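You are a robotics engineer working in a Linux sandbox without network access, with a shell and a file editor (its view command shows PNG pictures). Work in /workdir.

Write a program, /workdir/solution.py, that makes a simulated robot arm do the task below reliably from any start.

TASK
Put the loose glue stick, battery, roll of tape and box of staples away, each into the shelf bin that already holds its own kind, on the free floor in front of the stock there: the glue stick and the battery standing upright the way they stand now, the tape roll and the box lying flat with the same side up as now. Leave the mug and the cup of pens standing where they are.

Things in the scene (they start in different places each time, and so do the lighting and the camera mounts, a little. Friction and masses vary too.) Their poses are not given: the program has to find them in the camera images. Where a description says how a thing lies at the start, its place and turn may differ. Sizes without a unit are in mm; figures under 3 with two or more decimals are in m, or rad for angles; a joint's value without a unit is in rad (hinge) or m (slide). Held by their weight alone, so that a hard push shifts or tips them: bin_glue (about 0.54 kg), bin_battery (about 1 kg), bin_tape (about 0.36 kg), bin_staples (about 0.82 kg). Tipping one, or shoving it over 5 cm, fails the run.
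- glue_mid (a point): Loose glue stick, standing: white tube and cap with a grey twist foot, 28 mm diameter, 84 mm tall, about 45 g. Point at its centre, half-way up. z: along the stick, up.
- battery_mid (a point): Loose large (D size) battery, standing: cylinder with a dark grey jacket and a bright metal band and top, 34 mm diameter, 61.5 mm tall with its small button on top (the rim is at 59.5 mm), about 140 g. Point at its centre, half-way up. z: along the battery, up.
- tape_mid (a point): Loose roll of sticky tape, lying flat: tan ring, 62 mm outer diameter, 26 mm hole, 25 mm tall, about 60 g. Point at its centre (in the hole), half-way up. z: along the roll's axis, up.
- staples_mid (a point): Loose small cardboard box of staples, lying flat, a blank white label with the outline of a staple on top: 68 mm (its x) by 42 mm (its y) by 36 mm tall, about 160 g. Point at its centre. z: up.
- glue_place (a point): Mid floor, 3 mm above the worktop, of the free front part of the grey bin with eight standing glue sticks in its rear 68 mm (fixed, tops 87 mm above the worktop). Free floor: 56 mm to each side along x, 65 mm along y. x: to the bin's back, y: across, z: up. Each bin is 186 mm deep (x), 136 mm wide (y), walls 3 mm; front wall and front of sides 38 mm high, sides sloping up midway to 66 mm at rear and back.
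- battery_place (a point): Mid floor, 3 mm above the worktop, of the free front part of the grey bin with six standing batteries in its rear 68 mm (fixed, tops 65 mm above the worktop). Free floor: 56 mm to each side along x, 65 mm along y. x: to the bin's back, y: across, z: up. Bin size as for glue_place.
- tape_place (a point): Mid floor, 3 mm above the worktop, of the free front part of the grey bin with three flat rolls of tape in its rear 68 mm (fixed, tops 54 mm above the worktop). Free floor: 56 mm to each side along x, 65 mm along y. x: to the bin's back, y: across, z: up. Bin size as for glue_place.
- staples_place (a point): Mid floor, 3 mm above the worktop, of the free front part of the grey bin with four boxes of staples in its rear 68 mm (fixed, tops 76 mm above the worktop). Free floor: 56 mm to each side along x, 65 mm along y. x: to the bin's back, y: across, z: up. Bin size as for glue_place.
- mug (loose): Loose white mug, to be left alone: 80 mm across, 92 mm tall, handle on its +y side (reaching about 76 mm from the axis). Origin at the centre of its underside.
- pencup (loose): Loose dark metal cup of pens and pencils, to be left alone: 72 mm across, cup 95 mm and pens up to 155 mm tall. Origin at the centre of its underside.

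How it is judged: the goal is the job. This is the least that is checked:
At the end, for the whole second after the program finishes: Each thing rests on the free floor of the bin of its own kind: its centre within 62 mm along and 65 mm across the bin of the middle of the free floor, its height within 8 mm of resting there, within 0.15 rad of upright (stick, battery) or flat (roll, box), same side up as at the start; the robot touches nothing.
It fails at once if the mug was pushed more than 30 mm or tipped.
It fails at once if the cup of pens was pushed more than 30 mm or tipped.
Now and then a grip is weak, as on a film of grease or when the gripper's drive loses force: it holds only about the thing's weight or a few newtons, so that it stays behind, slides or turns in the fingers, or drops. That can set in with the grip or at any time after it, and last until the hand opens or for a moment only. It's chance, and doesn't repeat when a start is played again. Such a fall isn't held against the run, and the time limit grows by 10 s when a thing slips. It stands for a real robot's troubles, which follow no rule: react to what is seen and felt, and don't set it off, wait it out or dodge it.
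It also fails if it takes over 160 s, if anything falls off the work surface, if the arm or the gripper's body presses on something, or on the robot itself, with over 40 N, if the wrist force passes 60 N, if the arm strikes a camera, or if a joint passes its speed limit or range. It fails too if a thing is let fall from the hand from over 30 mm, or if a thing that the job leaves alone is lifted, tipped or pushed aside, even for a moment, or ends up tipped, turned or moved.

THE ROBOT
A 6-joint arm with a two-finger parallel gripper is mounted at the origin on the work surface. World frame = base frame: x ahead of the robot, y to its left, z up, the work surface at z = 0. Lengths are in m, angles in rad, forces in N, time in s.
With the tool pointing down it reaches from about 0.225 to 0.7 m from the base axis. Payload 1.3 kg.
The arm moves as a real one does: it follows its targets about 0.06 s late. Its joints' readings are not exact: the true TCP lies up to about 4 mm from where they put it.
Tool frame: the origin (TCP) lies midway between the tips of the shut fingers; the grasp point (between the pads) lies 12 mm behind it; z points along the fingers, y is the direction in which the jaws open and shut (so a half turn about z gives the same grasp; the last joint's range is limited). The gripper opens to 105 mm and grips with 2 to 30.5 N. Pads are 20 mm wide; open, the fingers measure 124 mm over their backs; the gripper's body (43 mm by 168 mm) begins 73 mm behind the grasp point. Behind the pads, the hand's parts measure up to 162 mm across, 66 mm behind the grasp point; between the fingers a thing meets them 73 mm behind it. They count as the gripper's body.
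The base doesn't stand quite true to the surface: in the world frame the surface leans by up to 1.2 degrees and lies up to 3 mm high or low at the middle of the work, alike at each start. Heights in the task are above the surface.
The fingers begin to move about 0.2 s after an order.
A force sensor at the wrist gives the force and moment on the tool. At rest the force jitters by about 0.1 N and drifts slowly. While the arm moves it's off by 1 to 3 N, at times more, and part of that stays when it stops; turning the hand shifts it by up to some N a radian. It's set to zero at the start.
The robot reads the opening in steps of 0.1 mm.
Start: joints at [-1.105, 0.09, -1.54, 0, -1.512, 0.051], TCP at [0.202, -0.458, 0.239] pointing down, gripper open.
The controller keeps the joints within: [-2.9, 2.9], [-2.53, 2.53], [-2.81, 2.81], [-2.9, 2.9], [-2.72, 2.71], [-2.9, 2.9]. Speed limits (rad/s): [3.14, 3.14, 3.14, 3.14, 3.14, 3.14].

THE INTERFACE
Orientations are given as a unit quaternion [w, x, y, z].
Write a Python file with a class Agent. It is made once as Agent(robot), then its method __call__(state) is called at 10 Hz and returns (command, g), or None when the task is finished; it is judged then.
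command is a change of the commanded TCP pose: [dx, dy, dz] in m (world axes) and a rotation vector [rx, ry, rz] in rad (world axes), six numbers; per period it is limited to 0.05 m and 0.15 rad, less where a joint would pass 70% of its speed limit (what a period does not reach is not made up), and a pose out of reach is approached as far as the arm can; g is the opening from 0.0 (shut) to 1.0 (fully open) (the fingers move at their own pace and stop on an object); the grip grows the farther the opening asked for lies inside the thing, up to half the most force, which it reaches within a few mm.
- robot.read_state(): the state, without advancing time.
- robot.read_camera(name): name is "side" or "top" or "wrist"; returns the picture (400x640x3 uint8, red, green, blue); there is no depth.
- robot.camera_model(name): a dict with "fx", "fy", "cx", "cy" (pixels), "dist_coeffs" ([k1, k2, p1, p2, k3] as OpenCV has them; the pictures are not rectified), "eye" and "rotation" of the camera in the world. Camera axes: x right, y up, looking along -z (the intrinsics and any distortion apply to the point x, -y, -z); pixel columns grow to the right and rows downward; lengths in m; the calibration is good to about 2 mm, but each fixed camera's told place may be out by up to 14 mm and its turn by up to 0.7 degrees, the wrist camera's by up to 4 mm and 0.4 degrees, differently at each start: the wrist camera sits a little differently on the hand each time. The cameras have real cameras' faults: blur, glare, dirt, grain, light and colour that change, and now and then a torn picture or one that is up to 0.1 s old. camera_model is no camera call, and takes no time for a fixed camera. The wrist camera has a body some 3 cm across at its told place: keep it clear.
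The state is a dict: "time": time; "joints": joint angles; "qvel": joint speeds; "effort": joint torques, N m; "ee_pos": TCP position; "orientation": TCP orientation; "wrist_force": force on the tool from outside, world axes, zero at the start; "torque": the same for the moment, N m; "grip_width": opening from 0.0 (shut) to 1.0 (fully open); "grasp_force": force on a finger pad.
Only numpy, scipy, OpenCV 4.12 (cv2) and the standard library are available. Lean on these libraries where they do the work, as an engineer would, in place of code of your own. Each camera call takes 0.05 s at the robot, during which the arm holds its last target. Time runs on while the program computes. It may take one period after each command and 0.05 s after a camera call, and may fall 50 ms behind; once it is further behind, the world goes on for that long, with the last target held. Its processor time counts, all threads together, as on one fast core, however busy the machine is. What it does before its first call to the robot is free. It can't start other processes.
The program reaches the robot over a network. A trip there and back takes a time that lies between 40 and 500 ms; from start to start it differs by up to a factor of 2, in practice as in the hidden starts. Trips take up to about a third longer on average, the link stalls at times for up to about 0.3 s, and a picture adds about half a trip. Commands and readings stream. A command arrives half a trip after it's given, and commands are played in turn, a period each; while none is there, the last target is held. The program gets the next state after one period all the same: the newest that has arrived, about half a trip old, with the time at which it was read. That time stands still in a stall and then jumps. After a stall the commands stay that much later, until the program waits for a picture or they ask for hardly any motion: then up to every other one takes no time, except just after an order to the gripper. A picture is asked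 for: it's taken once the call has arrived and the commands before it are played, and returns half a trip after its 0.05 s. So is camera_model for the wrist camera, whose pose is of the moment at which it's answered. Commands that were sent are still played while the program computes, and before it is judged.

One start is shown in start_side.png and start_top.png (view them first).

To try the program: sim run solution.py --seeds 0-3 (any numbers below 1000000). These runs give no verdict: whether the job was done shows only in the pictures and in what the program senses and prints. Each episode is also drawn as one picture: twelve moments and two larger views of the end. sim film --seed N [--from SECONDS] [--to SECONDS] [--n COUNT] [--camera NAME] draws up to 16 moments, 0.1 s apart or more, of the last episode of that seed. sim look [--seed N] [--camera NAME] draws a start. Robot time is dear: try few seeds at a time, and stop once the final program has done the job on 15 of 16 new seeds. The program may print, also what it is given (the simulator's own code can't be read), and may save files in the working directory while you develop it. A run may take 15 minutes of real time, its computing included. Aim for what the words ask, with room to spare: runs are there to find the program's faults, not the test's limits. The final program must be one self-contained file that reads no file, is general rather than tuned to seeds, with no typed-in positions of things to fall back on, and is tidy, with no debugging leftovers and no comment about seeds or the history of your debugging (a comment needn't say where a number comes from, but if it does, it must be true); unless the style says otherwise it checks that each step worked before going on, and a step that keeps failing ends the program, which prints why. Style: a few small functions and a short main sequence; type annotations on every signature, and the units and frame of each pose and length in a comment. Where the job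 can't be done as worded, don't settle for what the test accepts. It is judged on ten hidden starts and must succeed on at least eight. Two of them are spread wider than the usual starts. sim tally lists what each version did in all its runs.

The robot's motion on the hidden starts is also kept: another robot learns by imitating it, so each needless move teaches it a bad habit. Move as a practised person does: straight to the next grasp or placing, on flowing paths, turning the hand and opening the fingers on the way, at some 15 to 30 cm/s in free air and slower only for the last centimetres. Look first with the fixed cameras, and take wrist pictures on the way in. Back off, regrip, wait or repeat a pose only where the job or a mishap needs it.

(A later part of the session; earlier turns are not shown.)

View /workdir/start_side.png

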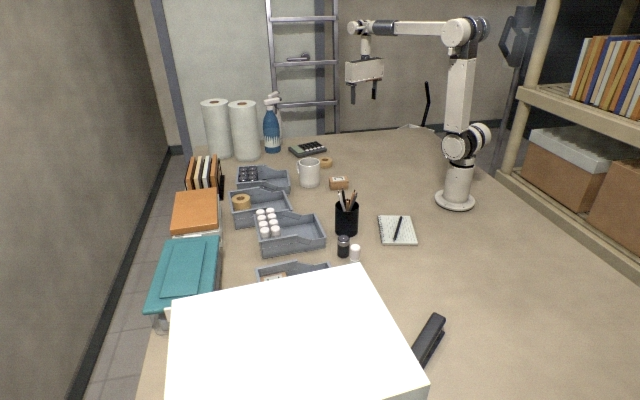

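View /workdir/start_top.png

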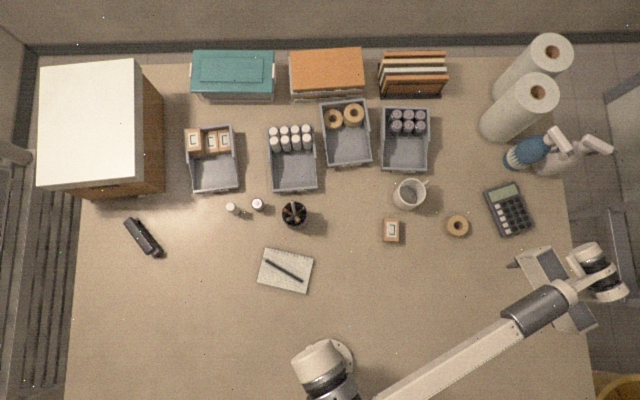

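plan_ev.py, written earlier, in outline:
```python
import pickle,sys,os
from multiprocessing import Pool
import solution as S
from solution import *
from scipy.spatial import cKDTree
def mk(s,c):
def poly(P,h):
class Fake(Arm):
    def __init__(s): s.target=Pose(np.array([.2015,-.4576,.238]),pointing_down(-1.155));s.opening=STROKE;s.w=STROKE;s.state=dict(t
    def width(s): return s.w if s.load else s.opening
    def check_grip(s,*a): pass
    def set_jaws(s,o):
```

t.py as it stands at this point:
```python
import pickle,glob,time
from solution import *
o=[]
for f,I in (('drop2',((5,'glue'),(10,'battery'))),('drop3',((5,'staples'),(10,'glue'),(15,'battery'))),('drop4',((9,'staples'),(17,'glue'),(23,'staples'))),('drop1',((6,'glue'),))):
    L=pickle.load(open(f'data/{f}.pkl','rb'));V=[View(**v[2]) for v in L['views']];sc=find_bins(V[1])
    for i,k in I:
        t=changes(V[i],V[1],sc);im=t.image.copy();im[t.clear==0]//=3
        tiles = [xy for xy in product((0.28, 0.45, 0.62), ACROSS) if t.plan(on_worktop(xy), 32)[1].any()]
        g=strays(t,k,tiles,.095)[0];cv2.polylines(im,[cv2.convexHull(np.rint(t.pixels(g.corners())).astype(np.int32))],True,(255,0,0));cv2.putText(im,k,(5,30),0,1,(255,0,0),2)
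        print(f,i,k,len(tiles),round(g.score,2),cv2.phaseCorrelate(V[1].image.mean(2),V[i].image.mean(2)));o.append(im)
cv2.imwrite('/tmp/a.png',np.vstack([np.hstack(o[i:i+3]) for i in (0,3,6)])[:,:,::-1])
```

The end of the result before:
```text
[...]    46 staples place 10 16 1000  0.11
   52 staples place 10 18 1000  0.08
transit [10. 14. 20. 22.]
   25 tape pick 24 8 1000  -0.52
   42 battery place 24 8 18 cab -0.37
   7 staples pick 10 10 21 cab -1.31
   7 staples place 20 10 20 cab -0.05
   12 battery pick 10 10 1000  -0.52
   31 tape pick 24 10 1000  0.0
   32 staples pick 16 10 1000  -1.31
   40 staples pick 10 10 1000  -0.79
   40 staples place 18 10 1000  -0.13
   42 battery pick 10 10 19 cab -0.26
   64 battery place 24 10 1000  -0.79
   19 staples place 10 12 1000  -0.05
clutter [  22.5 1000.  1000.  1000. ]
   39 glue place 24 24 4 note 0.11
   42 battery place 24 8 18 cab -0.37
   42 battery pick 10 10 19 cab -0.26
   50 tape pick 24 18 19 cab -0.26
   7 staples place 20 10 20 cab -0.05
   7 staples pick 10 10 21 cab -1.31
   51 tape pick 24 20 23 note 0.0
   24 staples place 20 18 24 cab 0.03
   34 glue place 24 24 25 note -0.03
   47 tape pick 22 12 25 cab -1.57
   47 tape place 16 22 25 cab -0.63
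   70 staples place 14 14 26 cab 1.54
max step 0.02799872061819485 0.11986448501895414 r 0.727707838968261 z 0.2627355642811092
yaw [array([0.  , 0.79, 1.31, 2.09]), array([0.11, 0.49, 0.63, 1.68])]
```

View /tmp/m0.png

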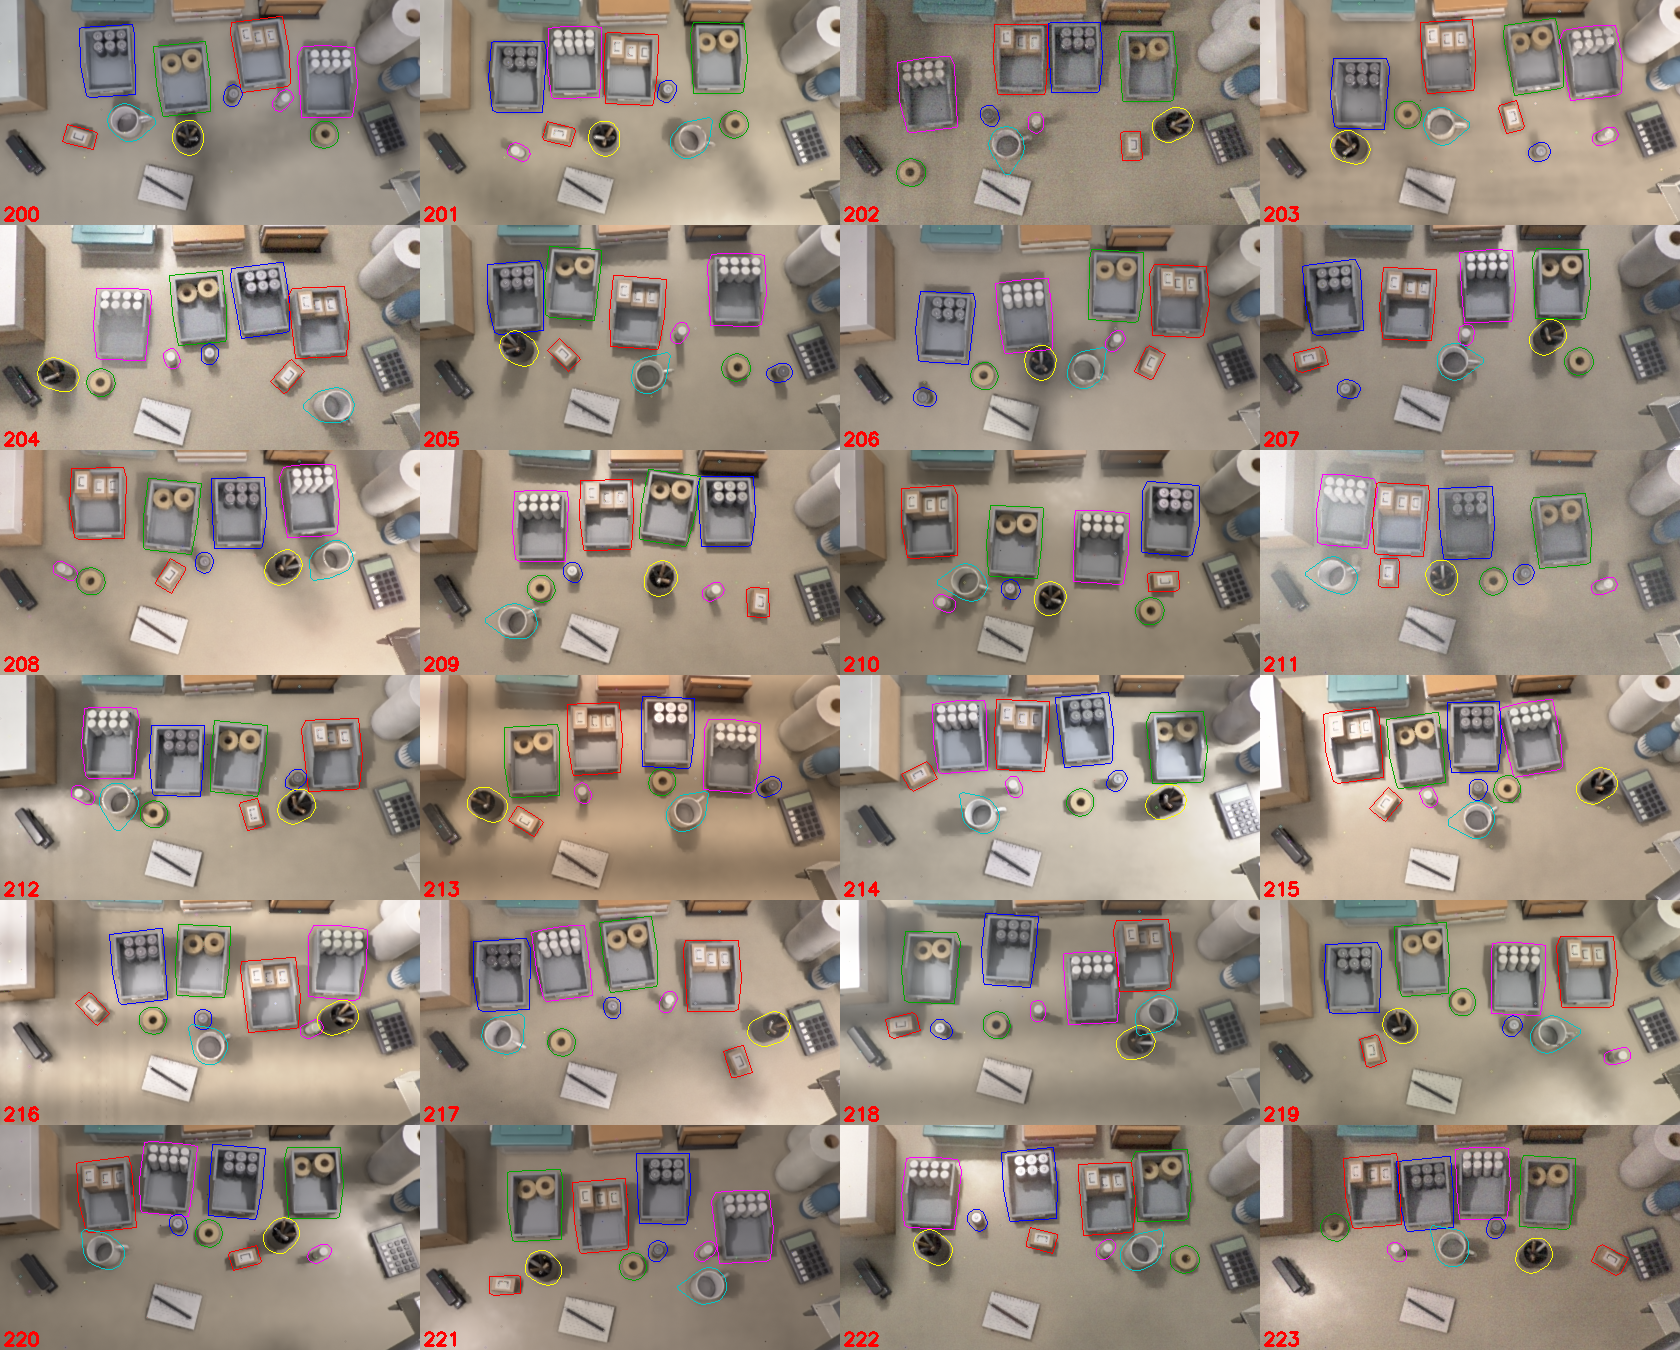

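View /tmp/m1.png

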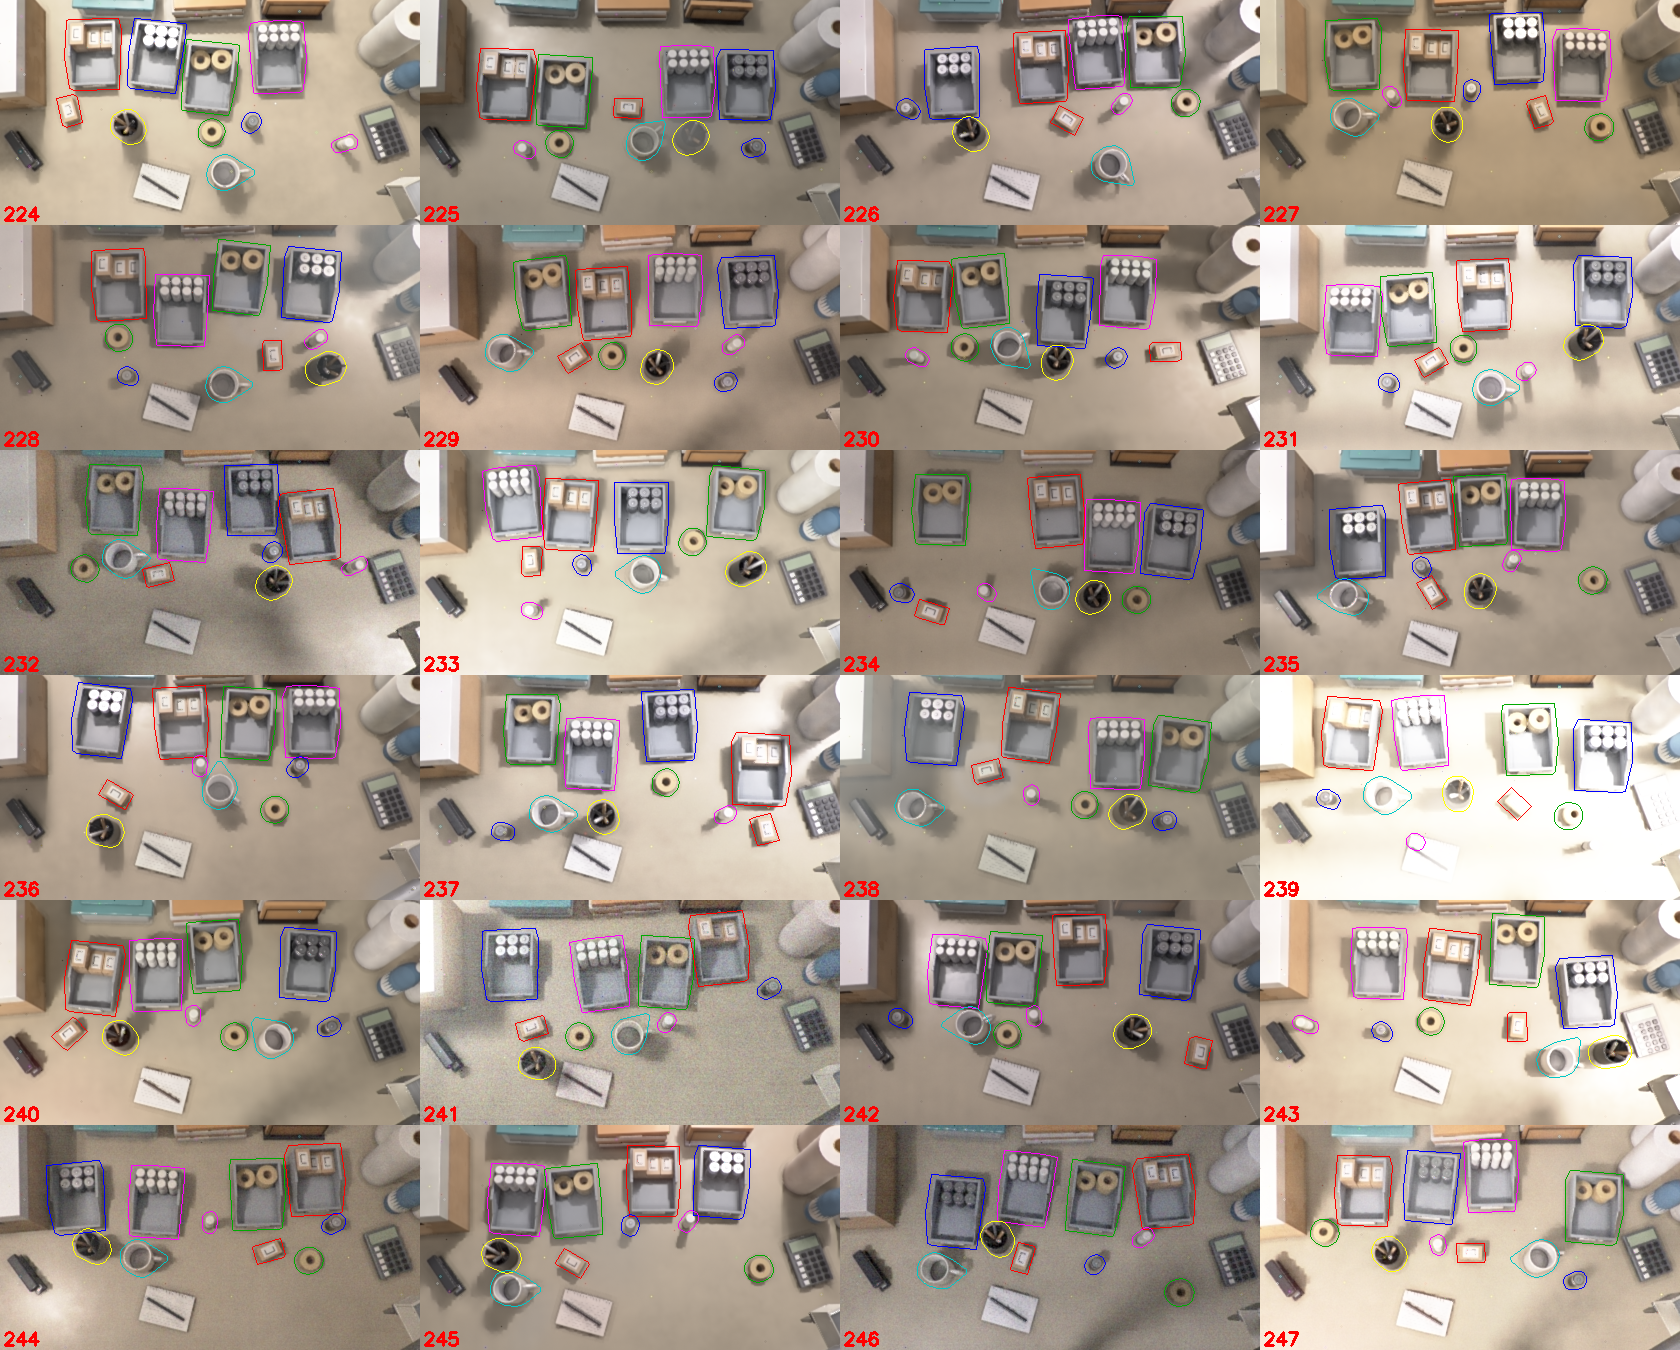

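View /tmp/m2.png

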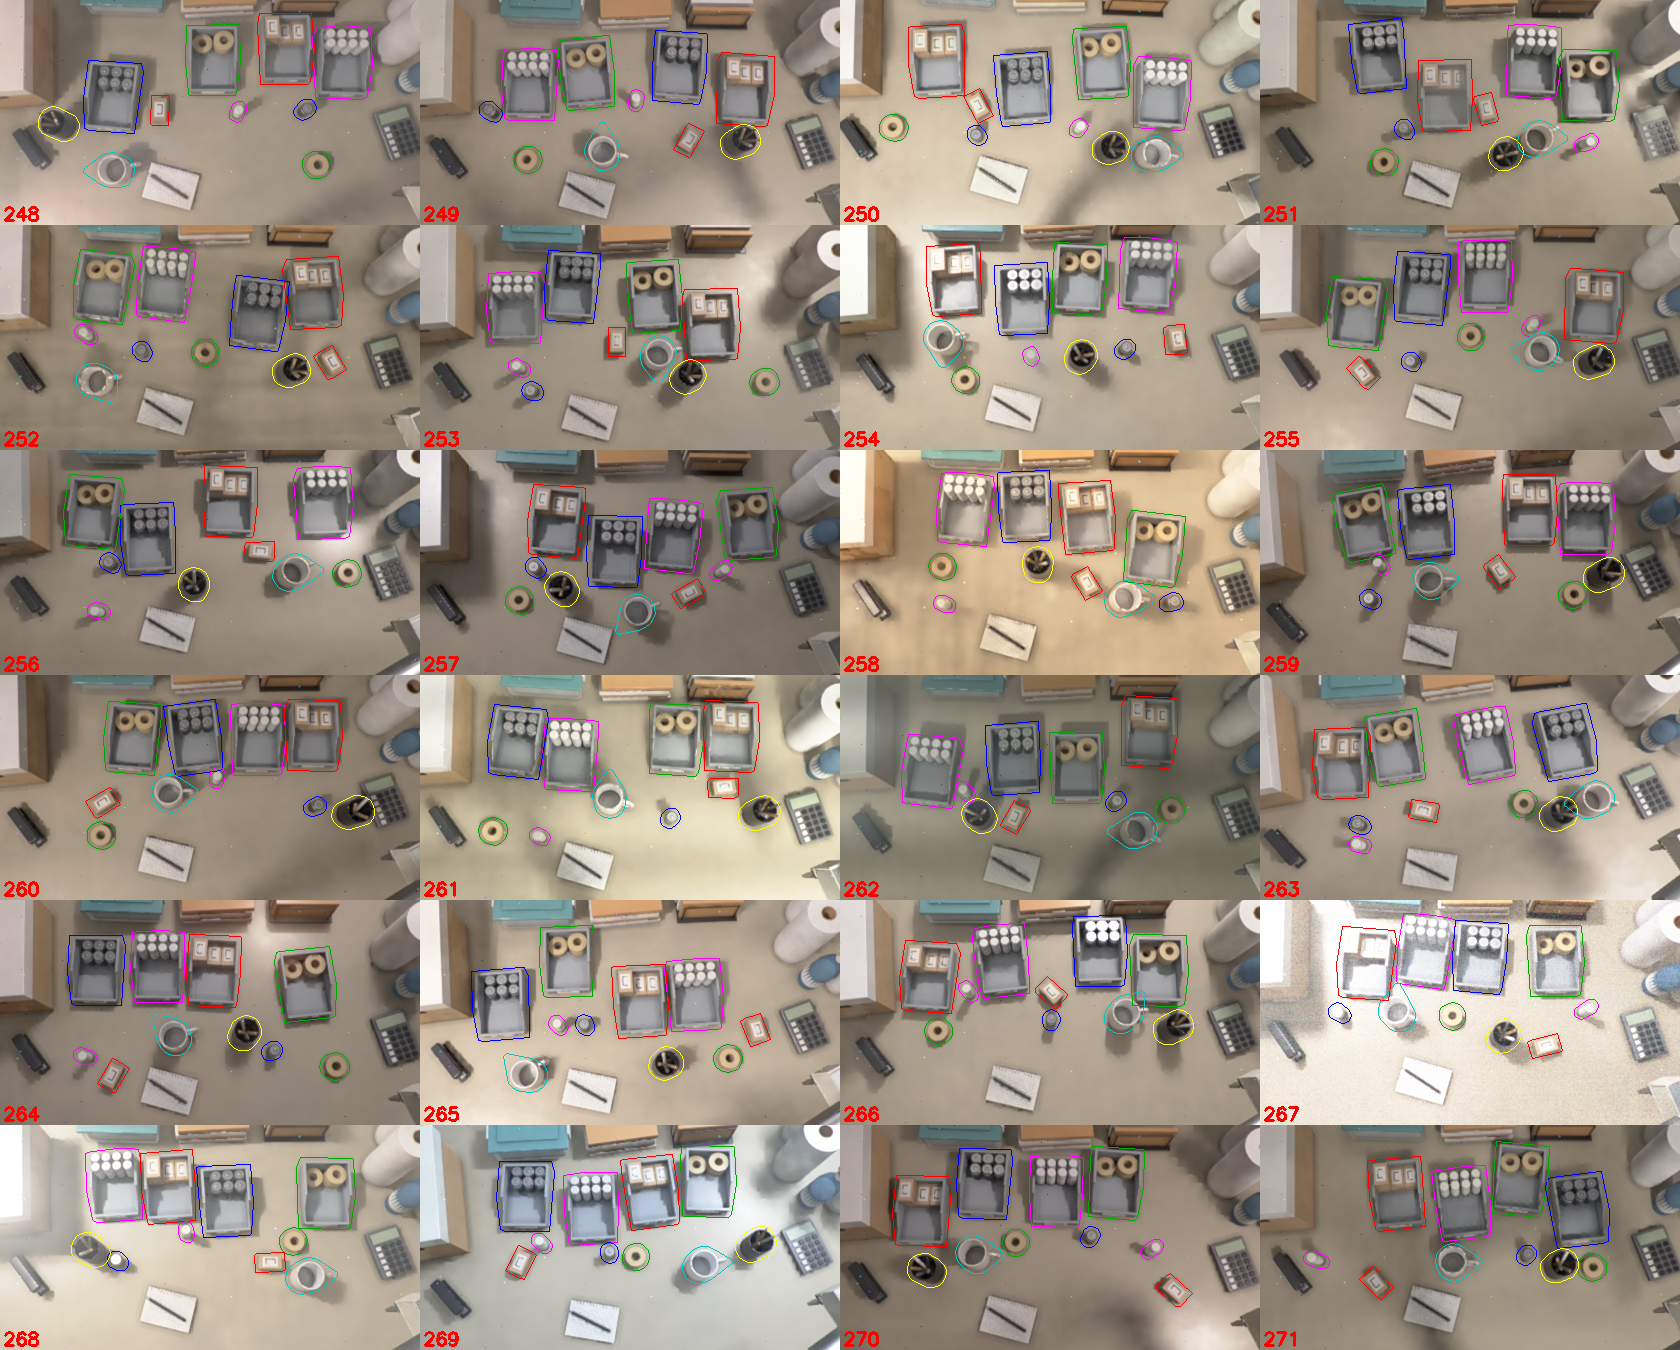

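```bash
cd /workdir; cat > t.py <<'E'
from plan_ev import *
for w,lo,hi,out,col in [(.005,.05,.075,.074,PALE),(.006,.07,.078,.072,WHITE),(.007,.03,.075,.074,WHITE),(.007,.065,.07,.072,(235,235,235)),(.006,.05,.065,.072,WHITE),(.005,.07,.075,.066,WHITE)]:
    SHAPES['mug'][0]=block((-w,w),(.04,out),lo,hi,col);Y=[]
    for s in range(120):
        f=match(mk(s,'top'),turned(Thing('mug',G[s]['mug'].pos,LEVEL),ALL_ROUND),.004)[0];Y.append((f.rot*turn(np.pi)).as_rotvec()[2])
    print(w,lo,hi,np.mean(np.abs(Y)<.8),np.histogram(Y,np.arange(-4.5,5)*np.pi/12)[0])
E
OPENBLAS_NUM_THREADS=1 python3 t.py
```

```text
0.005 0.05 0.075 0.9583333333333334 [ 0  3 14 23 33 24 14  4  0]
0.006 0.07 0.078 0.9583333333333334 [ 0  3 17 20 35 25 11  4  0]
0.007 0.03 0.075 0.9916666666666667 [ 0  3 16 23 35 24 14  4  0]
0.007 0.065 0.07 0.9916666666666667 [ 0  3 16 23 36 24 13  4  0]
0.006 0.05 0.065 0.9666666666666667 [ 0  2 14 23 35 25 13  4  0]
0.005 0.07 0.075 0.9666666666666667 [ 0  3 15 21 36 25 12  4  0]
```

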